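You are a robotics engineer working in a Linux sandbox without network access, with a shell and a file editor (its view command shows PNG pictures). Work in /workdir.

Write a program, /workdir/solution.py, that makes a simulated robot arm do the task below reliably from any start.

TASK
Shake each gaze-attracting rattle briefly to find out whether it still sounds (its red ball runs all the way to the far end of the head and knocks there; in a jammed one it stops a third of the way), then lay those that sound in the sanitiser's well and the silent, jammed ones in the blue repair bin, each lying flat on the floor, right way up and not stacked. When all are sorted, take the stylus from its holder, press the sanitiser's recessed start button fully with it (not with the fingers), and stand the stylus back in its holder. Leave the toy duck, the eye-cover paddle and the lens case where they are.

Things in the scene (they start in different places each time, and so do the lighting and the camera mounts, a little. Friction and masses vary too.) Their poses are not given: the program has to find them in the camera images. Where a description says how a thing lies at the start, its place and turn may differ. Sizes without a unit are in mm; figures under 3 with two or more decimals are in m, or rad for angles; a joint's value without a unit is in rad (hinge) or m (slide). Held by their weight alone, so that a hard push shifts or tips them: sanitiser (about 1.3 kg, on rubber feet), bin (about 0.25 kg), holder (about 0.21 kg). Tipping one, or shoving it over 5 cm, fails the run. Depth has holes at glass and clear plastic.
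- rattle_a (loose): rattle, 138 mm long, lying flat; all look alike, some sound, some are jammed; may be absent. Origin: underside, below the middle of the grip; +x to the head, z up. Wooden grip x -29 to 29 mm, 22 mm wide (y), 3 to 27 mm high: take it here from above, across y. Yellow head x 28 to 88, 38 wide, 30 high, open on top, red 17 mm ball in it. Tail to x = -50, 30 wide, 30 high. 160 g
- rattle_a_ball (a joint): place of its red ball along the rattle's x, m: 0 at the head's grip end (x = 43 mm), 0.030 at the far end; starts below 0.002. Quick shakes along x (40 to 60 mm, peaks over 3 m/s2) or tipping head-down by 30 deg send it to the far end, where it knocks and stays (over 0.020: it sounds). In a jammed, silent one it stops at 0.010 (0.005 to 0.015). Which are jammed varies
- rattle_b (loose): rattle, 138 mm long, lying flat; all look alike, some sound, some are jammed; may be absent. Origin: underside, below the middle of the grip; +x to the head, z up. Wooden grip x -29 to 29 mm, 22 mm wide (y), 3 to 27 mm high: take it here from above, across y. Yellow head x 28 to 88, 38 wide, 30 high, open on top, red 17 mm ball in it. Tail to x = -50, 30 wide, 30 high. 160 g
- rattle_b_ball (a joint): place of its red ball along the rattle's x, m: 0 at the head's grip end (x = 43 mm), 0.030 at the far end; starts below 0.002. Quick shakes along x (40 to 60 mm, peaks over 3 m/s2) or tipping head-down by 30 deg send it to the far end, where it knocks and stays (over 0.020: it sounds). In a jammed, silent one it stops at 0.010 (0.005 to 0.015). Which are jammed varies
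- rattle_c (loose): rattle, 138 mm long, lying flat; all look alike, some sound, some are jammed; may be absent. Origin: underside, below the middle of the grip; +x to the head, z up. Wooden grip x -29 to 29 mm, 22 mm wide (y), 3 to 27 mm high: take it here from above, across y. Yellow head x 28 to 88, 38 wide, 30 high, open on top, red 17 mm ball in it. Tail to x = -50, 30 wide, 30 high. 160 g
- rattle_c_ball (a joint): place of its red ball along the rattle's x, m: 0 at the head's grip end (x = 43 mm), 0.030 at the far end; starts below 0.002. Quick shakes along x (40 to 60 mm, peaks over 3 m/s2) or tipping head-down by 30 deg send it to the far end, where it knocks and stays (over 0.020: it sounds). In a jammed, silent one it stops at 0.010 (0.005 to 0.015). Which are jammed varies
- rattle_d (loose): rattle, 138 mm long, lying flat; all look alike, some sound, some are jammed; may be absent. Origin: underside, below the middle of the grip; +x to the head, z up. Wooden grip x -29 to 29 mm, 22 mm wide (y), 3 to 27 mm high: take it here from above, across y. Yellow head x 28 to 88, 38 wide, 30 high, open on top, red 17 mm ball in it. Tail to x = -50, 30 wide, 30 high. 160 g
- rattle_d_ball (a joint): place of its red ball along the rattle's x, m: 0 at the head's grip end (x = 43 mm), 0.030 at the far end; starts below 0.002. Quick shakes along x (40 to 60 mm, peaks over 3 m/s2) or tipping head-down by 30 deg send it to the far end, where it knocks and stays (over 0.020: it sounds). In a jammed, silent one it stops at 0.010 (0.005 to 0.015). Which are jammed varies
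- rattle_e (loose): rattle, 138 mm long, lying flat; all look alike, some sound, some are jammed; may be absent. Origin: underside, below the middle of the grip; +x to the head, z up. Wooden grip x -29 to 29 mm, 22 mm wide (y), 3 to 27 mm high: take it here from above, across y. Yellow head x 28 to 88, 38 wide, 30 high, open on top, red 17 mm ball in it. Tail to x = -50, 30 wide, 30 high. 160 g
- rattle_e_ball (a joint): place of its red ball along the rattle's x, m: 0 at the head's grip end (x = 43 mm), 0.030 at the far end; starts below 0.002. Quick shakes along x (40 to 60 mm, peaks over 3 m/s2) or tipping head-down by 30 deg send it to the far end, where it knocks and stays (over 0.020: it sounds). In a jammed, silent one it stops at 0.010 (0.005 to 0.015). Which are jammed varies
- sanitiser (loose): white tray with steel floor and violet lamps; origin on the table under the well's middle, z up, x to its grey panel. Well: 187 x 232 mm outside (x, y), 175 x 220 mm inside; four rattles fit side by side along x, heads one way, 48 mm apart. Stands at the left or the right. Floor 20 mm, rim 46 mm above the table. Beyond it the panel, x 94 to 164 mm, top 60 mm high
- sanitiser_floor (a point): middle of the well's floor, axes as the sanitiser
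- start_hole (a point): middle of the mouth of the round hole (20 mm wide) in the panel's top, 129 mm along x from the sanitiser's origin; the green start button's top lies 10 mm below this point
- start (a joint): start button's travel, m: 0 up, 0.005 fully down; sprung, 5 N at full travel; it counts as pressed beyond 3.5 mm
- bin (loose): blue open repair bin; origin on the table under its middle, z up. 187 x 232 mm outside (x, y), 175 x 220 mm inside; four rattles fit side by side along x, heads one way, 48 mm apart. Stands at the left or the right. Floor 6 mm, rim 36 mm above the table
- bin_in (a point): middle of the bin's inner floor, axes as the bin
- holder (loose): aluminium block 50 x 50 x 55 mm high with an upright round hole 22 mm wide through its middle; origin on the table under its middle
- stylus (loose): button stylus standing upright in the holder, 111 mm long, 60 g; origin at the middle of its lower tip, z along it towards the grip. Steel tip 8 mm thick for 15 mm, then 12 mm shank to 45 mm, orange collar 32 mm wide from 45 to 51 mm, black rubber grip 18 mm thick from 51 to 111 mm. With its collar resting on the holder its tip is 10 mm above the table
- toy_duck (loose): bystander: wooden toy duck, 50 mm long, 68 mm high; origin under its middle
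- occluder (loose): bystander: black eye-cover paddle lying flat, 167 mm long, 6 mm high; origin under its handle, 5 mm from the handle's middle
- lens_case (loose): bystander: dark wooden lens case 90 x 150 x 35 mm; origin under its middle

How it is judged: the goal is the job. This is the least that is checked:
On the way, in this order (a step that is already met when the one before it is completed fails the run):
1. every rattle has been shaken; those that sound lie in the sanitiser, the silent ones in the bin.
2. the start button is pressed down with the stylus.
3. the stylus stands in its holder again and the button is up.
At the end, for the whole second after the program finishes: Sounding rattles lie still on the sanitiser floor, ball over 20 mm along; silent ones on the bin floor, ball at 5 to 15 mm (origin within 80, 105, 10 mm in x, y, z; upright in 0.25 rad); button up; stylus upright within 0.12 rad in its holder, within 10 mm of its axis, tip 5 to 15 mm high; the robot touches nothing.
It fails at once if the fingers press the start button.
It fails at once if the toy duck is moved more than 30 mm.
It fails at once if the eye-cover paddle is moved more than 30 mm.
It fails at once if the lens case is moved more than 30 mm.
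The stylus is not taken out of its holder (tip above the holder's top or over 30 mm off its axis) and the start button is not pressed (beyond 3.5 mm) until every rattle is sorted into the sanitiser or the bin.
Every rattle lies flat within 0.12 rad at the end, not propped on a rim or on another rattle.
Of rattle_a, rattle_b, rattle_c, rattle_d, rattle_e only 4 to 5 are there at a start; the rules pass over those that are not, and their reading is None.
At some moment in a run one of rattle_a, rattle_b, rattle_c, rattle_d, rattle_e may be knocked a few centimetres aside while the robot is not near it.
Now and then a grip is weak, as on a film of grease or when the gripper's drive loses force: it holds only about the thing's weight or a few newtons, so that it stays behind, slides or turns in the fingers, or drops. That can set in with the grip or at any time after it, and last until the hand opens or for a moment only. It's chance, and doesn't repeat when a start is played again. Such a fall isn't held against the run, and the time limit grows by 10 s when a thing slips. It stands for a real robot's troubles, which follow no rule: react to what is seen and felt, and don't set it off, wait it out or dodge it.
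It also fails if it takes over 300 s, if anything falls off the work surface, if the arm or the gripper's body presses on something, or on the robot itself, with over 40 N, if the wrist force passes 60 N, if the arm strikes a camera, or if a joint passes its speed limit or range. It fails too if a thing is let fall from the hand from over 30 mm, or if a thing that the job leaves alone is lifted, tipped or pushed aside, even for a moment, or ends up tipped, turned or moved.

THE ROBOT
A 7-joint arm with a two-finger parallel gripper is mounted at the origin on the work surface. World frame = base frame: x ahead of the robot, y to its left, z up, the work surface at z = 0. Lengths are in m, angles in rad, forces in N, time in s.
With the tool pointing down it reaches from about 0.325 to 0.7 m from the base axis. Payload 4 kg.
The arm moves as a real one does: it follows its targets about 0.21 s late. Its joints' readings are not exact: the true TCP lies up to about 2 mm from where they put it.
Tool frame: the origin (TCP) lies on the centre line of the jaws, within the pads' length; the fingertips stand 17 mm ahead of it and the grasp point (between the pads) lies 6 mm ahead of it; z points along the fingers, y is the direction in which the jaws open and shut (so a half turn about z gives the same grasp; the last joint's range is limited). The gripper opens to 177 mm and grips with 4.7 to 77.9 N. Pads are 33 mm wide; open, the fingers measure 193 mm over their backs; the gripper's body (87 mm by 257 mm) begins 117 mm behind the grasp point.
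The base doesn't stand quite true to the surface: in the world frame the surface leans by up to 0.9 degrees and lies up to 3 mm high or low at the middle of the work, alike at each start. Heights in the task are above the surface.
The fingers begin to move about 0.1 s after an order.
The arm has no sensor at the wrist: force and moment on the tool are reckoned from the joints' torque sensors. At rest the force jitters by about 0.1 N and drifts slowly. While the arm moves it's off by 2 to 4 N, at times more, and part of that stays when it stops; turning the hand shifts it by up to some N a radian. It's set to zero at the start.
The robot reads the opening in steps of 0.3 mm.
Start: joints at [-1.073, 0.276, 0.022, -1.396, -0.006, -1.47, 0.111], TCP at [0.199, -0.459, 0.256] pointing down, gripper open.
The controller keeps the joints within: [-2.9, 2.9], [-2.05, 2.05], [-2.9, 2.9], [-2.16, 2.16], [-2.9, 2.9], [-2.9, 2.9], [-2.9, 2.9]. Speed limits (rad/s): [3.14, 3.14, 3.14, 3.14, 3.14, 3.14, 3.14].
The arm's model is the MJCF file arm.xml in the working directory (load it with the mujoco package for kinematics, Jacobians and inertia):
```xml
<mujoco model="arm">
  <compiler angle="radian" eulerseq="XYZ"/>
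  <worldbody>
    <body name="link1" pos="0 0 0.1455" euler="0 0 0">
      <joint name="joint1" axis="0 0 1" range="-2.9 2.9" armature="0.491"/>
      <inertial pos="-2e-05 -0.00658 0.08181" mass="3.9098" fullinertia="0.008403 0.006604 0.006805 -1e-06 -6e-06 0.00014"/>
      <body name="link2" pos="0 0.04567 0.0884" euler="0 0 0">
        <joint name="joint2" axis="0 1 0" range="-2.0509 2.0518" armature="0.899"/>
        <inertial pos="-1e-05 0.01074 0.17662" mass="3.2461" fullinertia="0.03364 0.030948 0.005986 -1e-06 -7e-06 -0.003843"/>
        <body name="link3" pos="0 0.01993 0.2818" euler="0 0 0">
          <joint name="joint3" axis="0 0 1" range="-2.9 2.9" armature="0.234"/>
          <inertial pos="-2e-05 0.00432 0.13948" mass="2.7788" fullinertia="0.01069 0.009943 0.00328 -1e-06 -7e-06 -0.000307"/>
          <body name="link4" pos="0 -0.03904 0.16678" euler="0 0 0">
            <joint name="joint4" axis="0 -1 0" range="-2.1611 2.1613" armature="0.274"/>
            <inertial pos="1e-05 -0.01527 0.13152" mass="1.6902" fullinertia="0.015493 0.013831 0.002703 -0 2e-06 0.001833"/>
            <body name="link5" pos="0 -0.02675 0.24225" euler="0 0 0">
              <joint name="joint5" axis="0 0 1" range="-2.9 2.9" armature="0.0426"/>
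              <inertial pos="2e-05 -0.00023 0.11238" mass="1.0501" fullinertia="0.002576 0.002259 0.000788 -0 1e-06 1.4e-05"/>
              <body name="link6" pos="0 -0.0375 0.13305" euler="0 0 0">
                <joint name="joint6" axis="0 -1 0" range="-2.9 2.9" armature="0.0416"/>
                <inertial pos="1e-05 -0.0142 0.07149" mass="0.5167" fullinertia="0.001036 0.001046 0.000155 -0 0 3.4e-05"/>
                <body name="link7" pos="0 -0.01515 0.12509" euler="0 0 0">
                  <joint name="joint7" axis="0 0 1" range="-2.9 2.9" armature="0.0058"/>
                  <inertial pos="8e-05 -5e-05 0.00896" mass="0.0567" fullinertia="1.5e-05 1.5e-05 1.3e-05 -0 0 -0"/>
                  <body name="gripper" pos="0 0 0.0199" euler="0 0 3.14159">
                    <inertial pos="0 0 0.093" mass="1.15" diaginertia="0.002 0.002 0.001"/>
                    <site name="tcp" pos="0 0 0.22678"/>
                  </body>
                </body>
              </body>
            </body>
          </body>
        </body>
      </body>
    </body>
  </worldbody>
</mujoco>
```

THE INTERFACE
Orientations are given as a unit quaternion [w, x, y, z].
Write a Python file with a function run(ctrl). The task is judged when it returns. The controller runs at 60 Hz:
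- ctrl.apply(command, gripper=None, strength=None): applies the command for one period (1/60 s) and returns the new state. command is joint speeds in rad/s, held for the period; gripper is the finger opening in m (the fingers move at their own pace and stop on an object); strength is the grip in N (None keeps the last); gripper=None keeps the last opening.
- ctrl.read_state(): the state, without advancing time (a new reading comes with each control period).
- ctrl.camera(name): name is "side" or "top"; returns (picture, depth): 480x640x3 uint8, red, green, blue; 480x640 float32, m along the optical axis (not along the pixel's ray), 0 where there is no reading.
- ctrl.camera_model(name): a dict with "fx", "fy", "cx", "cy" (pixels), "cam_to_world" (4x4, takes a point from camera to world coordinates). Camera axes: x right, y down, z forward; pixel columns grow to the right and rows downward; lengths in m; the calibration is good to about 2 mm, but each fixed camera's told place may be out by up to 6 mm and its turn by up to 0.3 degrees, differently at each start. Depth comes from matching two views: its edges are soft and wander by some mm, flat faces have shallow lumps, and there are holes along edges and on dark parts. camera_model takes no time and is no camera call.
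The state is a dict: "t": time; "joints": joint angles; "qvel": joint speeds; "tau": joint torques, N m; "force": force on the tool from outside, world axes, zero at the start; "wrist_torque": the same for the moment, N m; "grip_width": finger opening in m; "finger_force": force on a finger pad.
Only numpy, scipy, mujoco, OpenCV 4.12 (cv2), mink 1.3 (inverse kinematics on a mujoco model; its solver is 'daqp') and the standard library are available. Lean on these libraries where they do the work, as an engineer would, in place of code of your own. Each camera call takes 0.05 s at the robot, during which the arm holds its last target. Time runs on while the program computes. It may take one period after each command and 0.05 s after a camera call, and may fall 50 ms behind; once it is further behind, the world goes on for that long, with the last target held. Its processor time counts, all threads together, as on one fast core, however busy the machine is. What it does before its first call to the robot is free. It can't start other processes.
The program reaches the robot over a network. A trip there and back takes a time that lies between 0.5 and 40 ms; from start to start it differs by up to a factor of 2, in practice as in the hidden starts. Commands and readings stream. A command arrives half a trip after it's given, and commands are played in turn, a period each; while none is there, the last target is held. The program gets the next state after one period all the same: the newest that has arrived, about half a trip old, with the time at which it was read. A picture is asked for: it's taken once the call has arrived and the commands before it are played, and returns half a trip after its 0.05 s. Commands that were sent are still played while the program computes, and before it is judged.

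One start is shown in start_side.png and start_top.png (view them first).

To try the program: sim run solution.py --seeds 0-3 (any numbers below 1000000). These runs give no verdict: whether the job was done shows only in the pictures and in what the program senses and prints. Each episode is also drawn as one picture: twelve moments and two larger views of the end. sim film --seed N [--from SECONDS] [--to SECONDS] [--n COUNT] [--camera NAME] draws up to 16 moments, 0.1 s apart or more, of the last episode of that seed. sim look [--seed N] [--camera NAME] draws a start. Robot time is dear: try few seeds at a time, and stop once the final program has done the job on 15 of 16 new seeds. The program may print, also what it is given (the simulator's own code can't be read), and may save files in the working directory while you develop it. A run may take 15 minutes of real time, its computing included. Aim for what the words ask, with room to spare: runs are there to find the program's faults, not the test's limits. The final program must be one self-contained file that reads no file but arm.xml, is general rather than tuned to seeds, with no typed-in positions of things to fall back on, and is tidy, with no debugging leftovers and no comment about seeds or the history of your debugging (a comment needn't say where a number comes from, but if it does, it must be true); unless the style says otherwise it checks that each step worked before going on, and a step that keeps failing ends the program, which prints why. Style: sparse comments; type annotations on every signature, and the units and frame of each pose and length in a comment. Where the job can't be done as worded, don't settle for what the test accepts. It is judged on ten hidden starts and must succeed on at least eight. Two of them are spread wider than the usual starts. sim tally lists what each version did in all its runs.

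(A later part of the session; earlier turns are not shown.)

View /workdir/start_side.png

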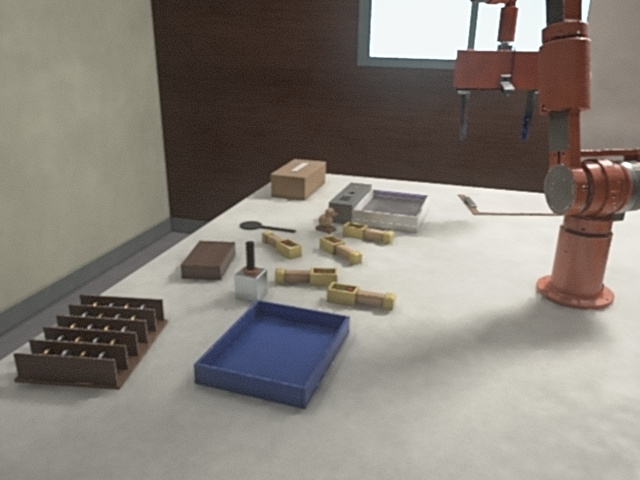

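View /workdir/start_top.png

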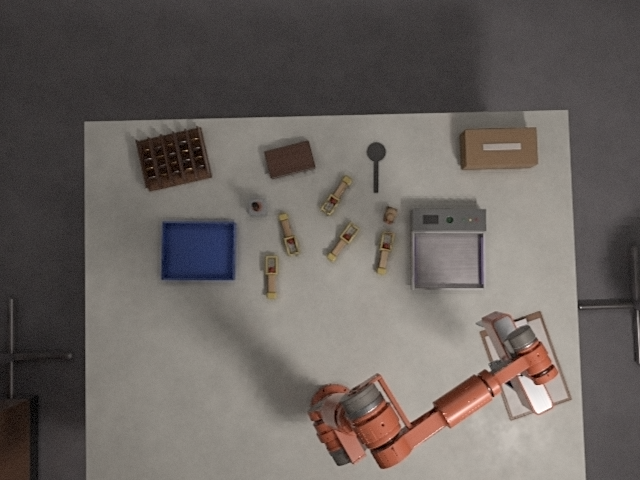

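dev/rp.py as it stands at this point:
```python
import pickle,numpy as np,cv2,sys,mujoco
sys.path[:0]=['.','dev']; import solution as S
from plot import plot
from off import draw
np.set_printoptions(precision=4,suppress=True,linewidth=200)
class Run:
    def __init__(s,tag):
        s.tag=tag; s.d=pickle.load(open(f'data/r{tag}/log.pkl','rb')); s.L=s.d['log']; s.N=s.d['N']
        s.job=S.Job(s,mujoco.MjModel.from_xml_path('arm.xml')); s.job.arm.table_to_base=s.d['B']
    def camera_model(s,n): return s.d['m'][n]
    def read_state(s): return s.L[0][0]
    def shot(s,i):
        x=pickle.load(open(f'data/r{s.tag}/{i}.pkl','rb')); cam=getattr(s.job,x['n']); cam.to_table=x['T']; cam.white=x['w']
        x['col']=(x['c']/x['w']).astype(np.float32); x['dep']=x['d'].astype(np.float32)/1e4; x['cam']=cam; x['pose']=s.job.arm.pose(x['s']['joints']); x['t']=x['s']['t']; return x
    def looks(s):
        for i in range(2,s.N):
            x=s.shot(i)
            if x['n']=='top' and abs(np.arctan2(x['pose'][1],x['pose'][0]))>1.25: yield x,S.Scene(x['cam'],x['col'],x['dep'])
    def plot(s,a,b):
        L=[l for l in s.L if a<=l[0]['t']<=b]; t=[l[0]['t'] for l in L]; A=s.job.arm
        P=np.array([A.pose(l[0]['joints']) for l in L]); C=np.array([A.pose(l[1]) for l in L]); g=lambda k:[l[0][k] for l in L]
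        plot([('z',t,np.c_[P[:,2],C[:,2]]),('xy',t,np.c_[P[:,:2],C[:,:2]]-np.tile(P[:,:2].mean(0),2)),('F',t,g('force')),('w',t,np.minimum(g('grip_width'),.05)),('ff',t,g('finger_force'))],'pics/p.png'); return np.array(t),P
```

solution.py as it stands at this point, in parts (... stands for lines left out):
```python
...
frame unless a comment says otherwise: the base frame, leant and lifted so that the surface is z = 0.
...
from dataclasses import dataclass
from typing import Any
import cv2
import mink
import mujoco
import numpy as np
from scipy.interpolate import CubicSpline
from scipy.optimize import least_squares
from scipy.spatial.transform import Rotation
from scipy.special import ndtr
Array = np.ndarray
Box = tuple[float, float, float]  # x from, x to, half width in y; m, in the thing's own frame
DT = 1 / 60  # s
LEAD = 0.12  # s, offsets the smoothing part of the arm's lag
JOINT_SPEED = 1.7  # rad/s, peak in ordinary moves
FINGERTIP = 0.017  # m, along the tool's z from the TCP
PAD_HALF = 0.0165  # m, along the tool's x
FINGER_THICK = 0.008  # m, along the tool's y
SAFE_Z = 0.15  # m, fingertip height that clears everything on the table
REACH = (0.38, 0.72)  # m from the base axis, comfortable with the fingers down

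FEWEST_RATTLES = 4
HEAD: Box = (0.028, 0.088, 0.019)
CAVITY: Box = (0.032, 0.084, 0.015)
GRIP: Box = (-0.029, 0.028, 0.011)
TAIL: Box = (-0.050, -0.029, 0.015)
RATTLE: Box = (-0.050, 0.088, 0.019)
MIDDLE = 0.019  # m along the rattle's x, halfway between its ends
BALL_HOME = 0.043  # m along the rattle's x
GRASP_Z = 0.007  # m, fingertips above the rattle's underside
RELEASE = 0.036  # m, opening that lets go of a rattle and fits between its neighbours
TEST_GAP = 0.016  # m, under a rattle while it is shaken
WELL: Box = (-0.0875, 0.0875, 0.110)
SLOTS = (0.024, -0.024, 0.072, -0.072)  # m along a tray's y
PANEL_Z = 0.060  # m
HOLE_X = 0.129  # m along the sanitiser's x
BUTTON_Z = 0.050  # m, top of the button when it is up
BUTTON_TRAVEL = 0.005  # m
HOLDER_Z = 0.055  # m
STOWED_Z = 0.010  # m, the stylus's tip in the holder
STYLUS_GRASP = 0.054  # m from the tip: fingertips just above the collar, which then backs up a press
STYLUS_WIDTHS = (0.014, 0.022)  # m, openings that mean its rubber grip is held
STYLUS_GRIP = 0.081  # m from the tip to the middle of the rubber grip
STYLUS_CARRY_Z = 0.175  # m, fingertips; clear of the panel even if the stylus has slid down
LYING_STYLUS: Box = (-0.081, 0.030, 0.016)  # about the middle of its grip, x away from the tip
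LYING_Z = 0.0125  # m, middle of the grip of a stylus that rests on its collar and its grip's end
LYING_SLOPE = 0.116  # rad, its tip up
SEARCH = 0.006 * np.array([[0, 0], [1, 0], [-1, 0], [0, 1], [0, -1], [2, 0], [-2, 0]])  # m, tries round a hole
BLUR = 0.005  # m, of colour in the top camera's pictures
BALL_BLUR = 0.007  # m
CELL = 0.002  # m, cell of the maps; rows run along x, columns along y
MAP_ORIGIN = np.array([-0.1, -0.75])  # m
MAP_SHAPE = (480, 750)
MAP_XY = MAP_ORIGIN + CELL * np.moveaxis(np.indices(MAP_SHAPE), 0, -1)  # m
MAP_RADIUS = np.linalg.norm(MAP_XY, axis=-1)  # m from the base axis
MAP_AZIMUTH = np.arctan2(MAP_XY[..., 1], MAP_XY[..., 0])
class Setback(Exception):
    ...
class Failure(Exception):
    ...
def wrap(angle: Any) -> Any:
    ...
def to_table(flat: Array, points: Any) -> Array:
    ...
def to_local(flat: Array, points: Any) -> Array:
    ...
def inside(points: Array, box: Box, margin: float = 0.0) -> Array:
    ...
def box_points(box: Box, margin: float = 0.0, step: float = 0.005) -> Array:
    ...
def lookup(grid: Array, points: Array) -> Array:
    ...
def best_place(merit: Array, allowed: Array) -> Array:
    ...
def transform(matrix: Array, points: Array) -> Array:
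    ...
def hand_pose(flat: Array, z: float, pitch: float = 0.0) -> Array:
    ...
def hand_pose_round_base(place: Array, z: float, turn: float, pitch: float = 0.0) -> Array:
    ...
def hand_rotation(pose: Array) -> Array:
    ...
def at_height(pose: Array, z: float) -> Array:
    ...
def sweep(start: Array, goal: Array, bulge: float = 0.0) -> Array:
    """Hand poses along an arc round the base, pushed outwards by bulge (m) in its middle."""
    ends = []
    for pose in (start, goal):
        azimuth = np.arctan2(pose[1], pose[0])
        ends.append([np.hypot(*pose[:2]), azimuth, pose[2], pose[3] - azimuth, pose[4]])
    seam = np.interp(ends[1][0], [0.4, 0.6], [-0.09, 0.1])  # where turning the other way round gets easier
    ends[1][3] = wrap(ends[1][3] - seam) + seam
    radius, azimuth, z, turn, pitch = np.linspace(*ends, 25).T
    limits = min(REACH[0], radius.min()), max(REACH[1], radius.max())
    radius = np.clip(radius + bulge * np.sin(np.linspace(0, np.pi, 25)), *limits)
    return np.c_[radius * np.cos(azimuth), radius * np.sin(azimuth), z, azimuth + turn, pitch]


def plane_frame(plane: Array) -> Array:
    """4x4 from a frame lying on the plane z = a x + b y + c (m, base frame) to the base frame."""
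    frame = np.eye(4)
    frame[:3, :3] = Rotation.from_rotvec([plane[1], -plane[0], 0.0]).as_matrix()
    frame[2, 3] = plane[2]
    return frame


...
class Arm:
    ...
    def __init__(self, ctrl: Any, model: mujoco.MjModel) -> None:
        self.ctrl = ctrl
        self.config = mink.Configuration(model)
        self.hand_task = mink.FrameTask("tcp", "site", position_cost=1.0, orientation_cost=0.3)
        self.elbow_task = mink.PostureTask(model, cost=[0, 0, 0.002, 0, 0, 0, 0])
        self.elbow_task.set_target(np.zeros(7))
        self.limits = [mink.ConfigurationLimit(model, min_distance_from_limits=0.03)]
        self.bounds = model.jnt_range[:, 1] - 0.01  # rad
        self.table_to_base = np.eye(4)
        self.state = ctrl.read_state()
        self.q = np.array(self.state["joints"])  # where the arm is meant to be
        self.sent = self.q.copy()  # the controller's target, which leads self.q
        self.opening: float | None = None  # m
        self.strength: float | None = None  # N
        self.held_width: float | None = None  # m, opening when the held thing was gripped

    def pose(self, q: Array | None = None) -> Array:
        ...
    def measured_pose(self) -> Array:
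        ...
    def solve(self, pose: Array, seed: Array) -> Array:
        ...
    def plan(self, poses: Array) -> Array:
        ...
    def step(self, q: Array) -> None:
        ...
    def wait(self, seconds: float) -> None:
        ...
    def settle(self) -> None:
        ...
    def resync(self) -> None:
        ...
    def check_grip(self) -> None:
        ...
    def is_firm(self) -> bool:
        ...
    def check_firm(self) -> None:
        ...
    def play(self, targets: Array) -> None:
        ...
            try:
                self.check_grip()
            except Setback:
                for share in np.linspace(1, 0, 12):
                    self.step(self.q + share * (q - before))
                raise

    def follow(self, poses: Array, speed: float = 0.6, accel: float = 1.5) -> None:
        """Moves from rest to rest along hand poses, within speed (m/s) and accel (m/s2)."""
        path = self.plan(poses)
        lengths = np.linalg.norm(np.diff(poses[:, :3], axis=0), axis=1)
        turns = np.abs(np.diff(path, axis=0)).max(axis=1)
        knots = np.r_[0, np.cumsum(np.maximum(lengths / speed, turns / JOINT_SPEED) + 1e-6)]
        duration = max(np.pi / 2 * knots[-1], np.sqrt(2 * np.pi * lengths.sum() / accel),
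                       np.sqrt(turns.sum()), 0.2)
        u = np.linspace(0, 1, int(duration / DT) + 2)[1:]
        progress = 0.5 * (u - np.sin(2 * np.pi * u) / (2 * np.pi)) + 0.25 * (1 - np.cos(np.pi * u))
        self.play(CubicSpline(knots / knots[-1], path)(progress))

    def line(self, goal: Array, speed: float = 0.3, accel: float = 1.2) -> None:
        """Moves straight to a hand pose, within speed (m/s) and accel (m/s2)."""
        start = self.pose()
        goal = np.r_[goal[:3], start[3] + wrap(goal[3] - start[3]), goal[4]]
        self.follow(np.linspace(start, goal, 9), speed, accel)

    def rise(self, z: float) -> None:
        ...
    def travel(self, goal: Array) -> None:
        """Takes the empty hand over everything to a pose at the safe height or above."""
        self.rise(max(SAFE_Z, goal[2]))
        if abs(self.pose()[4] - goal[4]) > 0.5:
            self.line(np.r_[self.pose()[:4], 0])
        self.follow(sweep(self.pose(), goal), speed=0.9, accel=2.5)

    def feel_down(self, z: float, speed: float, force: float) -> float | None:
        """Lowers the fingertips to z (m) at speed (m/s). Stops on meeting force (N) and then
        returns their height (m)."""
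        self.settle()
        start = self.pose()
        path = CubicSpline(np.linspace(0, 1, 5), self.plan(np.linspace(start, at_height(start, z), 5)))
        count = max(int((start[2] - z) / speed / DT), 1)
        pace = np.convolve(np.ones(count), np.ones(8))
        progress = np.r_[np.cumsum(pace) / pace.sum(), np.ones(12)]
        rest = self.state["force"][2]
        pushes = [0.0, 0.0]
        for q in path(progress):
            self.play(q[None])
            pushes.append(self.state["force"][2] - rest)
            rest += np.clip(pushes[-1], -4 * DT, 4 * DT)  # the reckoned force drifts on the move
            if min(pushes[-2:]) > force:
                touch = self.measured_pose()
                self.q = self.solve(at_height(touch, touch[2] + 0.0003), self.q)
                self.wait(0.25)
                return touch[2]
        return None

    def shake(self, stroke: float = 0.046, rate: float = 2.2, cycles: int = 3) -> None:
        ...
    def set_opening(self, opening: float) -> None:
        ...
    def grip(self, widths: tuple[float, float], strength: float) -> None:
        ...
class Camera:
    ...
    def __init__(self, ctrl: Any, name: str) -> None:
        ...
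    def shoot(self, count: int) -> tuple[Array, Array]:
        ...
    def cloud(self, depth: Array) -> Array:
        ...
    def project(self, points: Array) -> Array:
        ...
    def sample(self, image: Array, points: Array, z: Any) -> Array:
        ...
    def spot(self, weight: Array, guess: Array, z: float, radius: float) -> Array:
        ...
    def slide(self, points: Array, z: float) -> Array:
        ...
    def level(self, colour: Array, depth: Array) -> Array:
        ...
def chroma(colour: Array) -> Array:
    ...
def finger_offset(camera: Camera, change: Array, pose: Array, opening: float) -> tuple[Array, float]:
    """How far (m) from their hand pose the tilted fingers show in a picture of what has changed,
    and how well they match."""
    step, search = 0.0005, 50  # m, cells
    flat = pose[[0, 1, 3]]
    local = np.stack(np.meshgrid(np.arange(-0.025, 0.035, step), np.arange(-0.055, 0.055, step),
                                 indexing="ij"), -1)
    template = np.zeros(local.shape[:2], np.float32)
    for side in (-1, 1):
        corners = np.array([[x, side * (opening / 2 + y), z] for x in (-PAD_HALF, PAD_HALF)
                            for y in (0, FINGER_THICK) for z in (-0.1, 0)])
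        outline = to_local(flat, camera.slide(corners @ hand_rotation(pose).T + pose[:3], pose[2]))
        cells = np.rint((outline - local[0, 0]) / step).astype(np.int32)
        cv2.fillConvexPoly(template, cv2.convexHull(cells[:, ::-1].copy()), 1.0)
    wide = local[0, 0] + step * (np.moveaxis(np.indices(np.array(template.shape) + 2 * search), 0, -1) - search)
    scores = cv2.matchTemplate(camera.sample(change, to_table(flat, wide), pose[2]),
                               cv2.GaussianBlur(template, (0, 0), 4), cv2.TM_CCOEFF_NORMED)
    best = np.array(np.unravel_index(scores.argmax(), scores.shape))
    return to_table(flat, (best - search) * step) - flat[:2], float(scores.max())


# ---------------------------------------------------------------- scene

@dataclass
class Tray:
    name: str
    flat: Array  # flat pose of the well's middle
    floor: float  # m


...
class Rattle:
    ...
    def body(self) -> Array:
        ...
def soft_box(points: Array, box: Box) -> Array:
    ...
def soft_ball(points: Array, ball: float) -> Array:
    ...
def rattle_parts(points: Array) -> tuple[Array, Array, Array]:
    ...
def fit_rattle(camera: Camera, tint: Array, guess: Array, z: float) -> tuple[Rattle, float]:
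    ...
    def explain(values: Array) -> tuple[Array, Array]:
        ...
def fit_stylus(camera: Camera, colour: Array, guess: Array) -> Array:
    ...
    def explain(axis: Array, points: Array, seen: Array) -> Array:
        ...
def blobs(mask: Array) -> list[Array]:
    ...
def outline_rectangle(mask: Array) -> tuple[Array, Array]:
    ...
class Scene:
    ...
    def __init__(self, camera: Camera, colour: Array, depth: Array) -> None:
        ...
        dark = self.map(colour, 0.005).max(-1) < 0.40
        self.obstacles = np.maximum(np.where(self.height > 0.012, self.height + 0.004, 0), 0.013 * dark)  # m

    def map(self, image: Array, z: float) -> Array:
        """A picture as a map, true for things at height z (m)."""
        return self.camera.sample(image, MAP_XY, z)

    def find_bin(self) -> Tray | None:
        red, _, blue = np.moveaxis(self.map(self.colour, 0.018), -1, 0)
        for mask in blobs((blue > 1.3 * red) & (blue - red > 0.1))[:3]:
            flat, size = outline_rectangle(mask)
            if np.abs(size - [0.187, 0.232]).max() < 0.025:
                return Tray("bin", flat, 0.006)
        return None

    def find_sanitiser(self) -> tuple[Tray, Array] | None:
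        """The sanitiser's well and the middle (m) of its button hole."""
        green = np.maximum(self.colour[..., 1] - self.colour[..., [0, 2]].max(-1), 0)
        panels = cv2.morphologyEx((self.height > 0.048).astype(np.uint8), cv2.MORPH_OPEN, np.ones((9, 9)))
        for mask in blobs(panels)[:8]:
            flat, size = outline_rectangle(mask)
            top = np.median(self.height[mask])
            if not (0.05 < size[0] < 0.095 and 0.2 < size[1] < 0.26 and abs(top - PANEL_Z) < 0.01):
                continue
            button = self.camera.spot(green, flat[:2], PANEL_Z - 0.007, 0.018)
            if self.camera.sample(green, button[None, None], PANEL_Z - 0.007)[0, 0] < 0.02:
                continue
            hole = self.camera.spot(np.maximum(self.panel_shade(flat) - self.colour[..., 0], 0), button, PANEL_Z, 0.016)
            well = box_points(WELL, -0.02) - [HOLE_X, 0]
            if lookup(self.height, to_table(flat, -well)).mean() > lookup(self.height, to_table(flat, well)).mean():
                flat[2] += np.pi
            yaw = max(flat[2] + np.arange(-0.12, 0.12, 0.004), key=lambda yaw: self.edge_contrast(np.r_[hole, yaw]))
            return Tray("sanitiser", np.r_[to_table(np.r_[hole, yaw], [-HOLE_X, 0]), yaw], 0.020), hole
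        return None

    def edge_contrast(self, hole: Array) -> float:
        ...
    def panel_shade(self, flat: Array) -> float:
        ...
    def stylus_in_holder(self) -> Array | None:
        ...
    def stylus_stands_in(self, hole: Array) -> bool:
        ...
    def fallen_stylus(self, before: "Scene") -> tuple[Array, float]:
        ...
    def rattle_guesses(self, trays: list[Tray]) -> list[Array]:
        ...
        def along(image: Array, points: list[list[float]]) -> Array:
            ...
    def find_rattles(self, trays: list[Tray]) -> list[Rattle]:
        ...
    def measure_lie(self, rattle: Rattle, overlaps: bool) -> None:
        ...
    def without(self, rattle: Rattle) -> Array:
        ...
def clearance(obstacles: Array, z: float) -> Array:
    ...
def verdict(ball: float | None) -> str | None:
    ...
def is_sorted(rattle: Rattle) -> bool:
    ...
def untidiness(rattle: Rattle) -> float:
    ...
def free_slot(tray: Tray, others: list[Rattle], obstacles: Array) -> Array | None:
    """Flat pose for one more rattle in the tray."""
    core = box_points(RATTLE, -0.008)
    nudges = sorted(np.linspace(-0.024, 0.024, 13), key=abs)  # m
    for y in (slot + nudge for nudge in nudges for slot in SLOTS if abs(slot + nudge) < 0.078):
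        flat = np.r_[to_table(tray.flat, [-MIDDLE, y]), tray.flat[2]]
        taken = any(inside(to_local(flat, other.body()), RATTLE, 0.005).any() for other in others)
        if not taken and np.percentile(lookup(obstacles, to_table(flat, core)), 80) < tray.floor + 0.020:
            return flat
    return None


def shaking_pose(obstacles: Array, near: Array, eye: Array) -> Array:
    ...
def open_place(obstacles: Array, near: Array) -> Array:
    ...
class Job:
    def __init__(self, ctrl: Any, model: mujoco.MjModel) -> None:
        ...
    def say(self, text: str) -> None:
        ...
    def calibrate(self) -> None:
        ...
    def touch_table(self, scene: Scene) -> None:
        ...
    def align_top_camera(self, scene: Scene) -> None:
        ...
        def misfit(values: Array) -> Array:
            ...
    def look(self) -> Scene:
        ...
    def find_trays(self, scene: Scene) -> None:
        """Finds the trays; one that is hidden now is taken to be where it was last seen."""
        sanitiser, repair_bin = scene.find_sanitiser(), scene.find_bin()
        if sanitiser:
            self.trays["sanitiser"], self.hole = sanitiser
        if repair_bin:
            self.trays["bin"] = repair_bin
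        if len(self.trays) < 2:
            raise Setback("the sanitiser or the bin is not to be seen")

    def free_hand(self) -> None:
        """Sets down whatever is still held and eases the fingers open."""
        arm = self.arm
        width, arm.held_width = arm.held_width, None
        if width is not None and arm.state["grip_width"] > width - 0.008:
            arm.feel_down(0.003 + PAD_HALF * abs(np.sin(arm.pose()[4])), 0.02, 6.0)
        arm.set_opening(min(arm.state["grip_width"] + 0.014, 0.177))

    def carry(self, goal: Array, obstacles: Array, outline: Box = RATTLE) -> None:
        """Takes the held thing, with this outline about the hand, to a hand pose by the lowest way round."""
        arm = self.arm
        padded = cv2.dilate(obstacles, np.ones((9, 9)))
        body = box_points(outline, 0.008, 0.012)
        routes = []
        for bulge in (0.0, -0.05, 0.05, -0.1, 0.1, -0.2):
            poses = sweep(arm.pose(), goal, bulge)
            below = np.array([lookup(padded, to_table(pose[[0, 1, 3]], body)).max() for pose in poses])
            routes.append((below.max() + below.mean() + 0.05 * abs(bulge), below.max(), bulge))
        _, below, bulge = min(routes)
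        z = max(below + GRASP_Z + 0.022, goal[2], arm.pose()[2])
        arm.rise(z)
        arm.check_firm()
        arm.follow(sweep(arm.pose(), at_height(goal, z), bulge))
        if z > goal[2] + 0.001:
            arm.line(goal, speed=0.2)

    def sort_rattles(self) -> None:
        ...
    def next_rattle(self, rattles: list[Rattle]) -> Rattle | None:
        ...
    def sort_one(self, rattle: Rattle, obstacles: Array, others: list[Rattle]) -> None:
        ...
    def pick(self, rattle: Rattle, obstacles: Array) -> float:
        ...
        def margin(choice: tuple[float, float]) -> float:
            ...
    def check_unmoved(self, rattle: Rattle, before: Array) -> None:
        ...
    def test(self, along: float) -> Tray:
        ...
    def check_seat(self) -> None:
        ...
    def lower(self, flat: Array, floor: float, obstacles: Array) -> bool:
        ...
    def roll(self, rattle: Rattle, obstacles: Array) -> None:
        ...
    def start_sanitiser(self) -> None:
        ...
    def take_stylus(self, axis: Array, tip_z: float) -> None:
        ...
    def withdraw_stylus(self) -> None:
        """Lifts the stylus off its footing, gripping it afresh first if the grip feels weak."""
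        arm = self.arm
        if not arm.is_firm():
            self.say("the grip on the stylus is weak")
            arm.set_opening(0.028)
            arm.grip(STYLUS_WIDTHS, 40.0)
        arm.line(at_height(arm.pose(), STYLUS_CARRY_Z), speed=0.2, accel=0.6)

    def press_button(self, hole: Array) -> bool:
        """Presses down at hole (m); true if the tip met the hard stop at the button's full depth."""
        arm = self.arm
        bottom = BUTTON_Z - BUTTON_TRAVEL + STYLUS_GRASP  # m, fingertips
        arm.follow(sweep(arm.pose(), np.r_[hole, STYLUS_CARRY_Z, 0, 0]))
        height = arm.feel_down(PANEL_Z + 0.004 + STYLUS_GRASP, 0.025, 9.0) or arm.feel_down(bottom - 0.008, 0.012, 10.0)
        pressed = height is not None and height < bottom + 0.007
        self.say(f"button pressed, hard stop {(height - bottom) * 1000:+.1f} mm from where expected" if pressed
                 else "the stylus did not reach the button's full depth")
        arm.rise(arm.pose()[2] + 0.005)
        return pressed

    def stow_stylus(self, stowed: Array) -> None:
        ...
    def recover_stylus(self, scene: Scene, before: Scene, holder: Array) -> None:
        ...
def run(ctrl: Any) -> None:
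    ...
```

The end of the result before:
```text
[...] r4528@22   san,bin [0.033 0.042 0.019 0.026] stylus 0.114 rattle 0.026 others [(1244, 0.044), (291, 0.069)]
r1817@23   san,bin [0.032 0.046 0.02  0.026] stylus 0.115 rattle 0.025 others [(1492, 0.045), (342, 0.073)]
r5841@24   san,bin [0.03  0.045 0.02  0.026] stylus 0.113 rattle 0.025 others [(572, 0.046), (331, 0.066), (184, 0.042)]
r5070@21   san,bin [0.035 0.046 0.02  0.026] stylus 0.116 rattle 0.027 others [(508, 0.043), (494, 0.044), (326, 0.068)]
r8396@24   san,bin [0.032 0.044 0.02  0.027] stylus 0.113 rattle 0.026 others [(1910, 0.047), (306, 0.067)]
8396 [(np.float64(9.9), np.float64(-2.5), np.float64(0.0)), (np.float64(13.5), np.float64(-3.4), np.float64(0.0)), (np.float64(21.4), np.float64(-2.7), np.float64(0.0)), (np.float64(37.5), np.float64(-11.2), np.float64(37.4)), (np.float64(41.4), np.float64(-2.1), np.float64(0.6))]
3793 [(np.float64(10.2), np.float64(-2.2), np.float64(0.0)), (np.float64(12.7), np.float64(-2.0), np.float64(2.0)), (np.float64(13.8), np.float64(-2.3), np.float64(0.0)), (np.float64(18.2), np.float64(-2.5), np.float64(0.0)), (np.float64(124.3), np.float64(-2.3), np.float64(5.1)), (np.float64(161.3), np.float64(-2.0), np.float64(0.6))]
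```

```bash
cd /workdir && python - <<'E'
import sys; sys.path.insert(0,'dev')
from rp import *
r=Run('3793'); r.plot(143,154); a=cv2.imread('pics/p.png')[:780]
r=Run('5841'); r.plot(131.7,142.7); b=cv2.imread('pics/p.png')[:780]
cv2.imwrite('pics/p.png',np.vstack([a,b]))
A=r.job.arm
for z in(.02,.06,.09,.12,.15,.175):
    q=A.plan(S.sweep(A.pose(),np.array([.6,0,z,0,0])))[-1]; rr=.6
    try:
        while 1: q=A.solve(np.array([rr+.005,0,z,-.7,0]),q); rr+=.005
    except S.Setback: print(z,round(rr,3),q.round(2))
E
```

```text
0.02 0.805 [ 0.06  1.3   0.   -0.12  0.01 -1.72  0.76]
0.06 0.795 [ 0.06  1.24  0.   -0.13  0.01 -1.77  0.76]
0.09 0.785 [ 0.06  1.19  0.   -0.17  0.01 -1.79  0.76]
0.12 0.775 [ 0.06  1.15  0.   -0.16  0.01 -1.83  0.76]
0.15 0.765 [ 0.06  1.13  0.   -0.12  0.01 -1.89  0.77]
0.175 0.755 [ 0.06  1.11  0.   -0.1   0.01 -1.93  0.77]
```

View /workdir/pics/p.png

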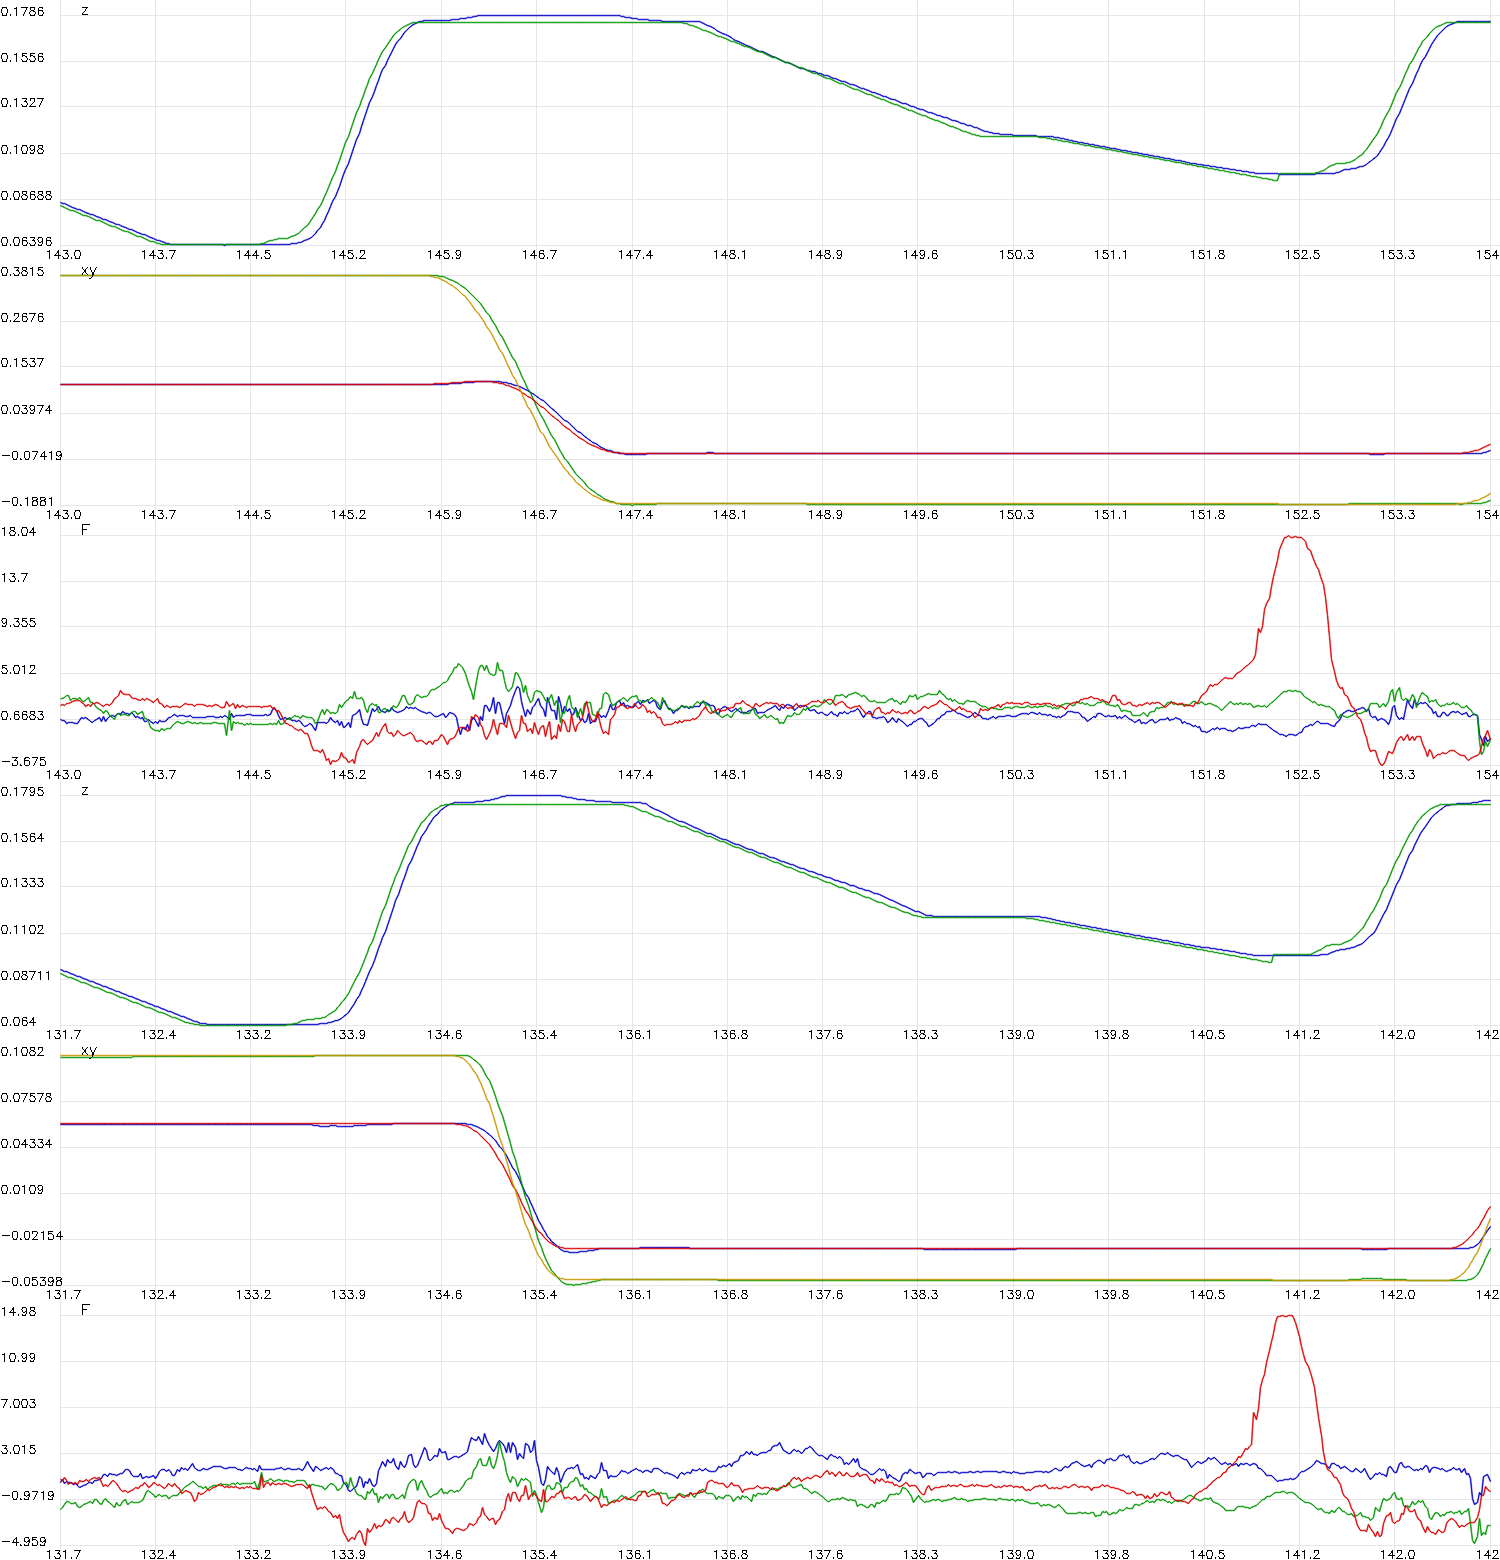

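```bash
cd /workdir && python - <<'E'
s=open('solution.py').read()
def rep(a,b):
    global s
    assert s.count(a)==1,(s.count(a),a); s=s.replace(a,b)
rep("""    limits = min(REACH[0], radius.min()), max(REACH[1], radius.max())
    radius = np.clip(radius + bulge * np.sin(np.linspace(0, np.pi, 25)), *limits)
""","""    arch = np.sin(np.linspace(0, np.pi, 25))
    limits = min(REACH[0], radius.min()), max(REACH[1], radius.max())
    room = [(limit - radius[1:-1]) / arch[1:-1] for limit in limits]
    radius = radius + np.clip(bulge, room[0].max(), room[1].min()) * arch
""")
rep("""        duration = max(np.pi / 2 * knots[-1], np.sqrt(2 * np.pi * lengths.sum() / accel),
                       np.sqrt(turns.sum()), 0.2)
        u = np.linspace(0, 1, int(duration / DT) + 2)[1:]
        progress = 0.5 * (u - np.sin(2 * np.pi * u) / (2 * np.pi)) + 0.25 * (1 - np.cos(np.pi * u))
        self.play(CubicSpline(knots / knots[-1], path)(progress))
""","""        places = CubicSpline(knots / knots[-1], poses[:, :3])(ease(40))
        peak = 40 ** 2 * np.linalg.norm(np.diff(places, 2, axis=0), axis=1).max()  # m/s2, were it to take 1 s
        duration = max(np.pi / 2 * knots[-1], np.sqrt(peak / accel), np.sqrt(turns.sum()), 0.2)
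        self.play(CubicSpline(knots / knots[-1], path)(ease(int(duration / DT) + 1)))
""")
rep("""def plane_frame(""",'''def ease(steps: int) -> Array:
    """The share of a move from rest to rest that is done after each of its steps."""
    u = np.linspace(0, 1, steps + 1)[1:]
    return 0.5 * (u - np.sin(2 * np.pi * u) / (2 * np.pi)) + 0.25 * (1 - np.cos(np.pi * u))


def plane_frame(''')
rep("speed: float = 0.6, accel: float = 1.5)","speed: float = 0.6, accel: float = 1.3)")
rep("speed: float = 0.3, accel: float = 1.2)","speed: float = 0.3, accel: float = 1.0)")
rep("speed=0.2, accel=0.6)","speed=0.2, accel=0.5)")
rep("""        self.rise(max(SAFE_Z, goal[2]))
""","""        radius = np.hypot(*self.pose()[:2])
        if radius > LOFTY_REACH:
            self.rise(0.08)
            self.line(np.r_[self.pose()[:2] * LOFTY_REACH / radius, self.pose()[2:]])
        self.rise(max(SAFE_Z, goal[2]))
""")
rep("""comfortable with the fingers down
""","""comfortable with the fingers down
LOFTY_REACH = 0.755  # m from the base axis, the farthest at the safe height
""")
rep("""        self.held_width: float | None = None  # m, opening when the held thing was gripped
""","""        self.held_width: float | None = None  # m, opening when the held thing was gripped
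        self.felt: list[tuple[float, float]] = []  # fingertip height (m) and upward force on the last way down
""")
rep("""        pushes = [0.0, 0.0]
        for q in path(progress):
            self.play(q[None])
""","""        pushes, self.felt = [0.0, 0.0], []
        for q in path(progress):
            self.play(q[None])
            self.felt.append((self.measured_pose()[2], self.state["force"][2]))
""")
rep("""    floor: float  # m
""","""    floor: float  # m
    rim: float  # m
""")
rep('Tray("bin", flat, 0.006)','Tray("bin", flat, 0.006, 0.036)')
rep('yaw], 0.020), hole','yaw], 0.020, 0.046), hole')
rep("""    def find_bin(self)""",'''    def mark_rim(self, tray: Tray) -> None:
        """Raises a tray's walls, which are too thin to show fully in the depth, in the obstacle map."""
        local = to_local(tray.flat, MAP_XY)
        walls = inside(local, WELL, 0.006) & ~inside(local, WELL)
        self.obstacles[walls] = np.maximum(self.obstacles[walls], tray.rim)

    def find_bin(self)''')
rep("""            raise Setback("the sanitiser or the bin is not to be seen")
""","""            raise Setback("the sanitiser or the bin is not to be seen")
        for tray in self.trays.values():
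            scene.mark_rim(tray)
""")
rep("""    for y in (slot + nudge for nudge in nudges for slot in SLOTS if""","""    inwards = np.copysign(1, to_local(tray.flat, [0, 0])[1])  # of two like slots, the nearer comes first
    for y in (inwards * (slot + nudge) for nudge in nudges for slot in SLOTS if""")
rep("""        arm.set_opening(min(arm.state["grip_width"] + 0.014, 0.177))
""","""        if arm.opening == 0.0:
            arm.set_opening(min(arm.state["grip_width"] + 0.014, 0.177))
""")
rep("below.mean() + 0.05 * abs(bulge)","below.mean() + 0.1 * abs(bulge)")
rep("""        z = max(below + GRASP_Z + 0.022, goal[2], arm.pose()[2])
""","""        z = max(1.1 * below + GRASP_Z + 0.022, goal[2], arm.pose()[2])  # slender things read too low
""")
rep('''true if the tip met the hard stop at the button's full depth."""''','''true if the tip met the hard stop at the end of the button's spring."""''')
rep("""        pressed = height is not None and height < bottom + 0.007
        self.say(f"button pressed, hard stop {(height - bottom) * 1000:+.1f} mm from where expected" if pressed
                 else "the stylus did not reach the button's full depth")
""","""        pressed = False
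        if height is not None:
            free, sprung = np.interp(height + np.array([0.0065, 0.0013]), *np.transpose(sorted(arm.felt)))
            pressed = abs(height - bottom) < (0.010 if sprung - free > 2.0 else 0.002)
            self.say(f"{sprung - free:.1f} N of spring, then a stop {(height - bottom) * 1000:+.1f} mm from full depth")
        self.say("the button was pressed" if pressed else "the button was not felt to go fully down")
""")
open('solution.py','w').write(s)
E
awk 'length>120' solution.py; python - <<'E'
import sys; sys.path.insert(0,'dev')
from rp import *
for tag,(a,b) in(('3793',(150.4,152.4)),('5841',(139.1,141.1))):
    r=Run(tag); A=r.job.arm; F=[(A.pose(l[0]['joints'])[2],l[0]['force'][2]) for l in r.L if a<l[0]['t']<b]; h=F[-1][0]
    print(h,np.interp(h+np.array([.0065,.0013]),*np.transpose(sorted(F))))
# route dynamics
class C:
    def read_state(s): return dict(r.L[0][0])
    def apply(s,*a,**k): return s.read_state()
A=S.Arm(C(),mujoco.MjModel.from_xml_path('arm.xml')); Q=[]; A.play=lambda T:(Q.append(T),setattr(A,'q',T[-1]))
rng=np.random.default_rng(0)
for i in range(14):
    p=S.hand_pose_round_base(S.to_table(np.array([0,0,rng.uniform(-.9,.9)]),[rng.uniform(.36,.745),0]),.06,rng.uniform(-2,1)); b=rng.choice([0,-.05,.1,-.2])
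    P=S.sweep(A.pose(),p,b); A.follow(P); X=np.array([A.pose(q)[:3] for q in Q[-1]])
    print(b,len(X)/60,np.linalg.norm(np.diff(X,2,axis=0),axis=1).max()*3600,np.hypot(*P[:,:2].T)[[0,12,24]])
A.follow(S.sweep(A.pose(),np.array([.6,.5,.02,0,0]))); A.travel(np.array([.1,.43,.15,.8,0])); print(A.pose(),[len(q)/60 for q in Q[-4:]])
E
```

```text
0.09931880833093264 [2.1463 5.5775]
0.09886222340839229 [-1.0985  2.6584]
0.0 1.8333333333333333 1.065043397685398 [0.4983 0.4811 0.4639]
0.0 1.6166666666666667 0.6230476312417242 [0.4639 0.5876 0.7114]
-0.05 1.2333333333333334 1.294712624958728 [0.7114 0.5904 0.5693]
-0.2 2.5833333333333335 0.7731619118037377 [0.5693 0.4297 0.6901]
0.0 2.283333333333333 0.8550240240681258 [0.6901 0.5589 0.4276]
0.1 2.3 0.8027225917099581 [0.4276 0.5752 0.5227]
-0.05 1.7333333333333334 0.4907875089111498 [0.5227 0.5205 0.6182]
0.1 1.2166666666666666 1.2918419098768954 [0.6182 0.7212 0.7439]
0.1 1.2833333333333334 1.2755103785502588 [0.7439 0.7198 0.6104]
-0.05 1.5666666666666667 1.2247733641807612 [0.6104 0.5741 0.6378]
0.0 1.05 0.9727596263418427 [0.6378 0.5924 0.547 ]
-0.2 2.183333333333333 1.3061699229708565 [0.547 0.38  0.58 ]
-0.05 1.1166666666666667 1.3023037807334523 [0.58   0.4851 0.4901]
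-0.2 2.816666666666667 1.4912052878621385 [0.4901 0.3837 0.5999]
[ 0.1   0.43  0.15  0.8  -0.  ] [0.55, 0.5333333333333333, 0.6, 1.3166666666666667]
```

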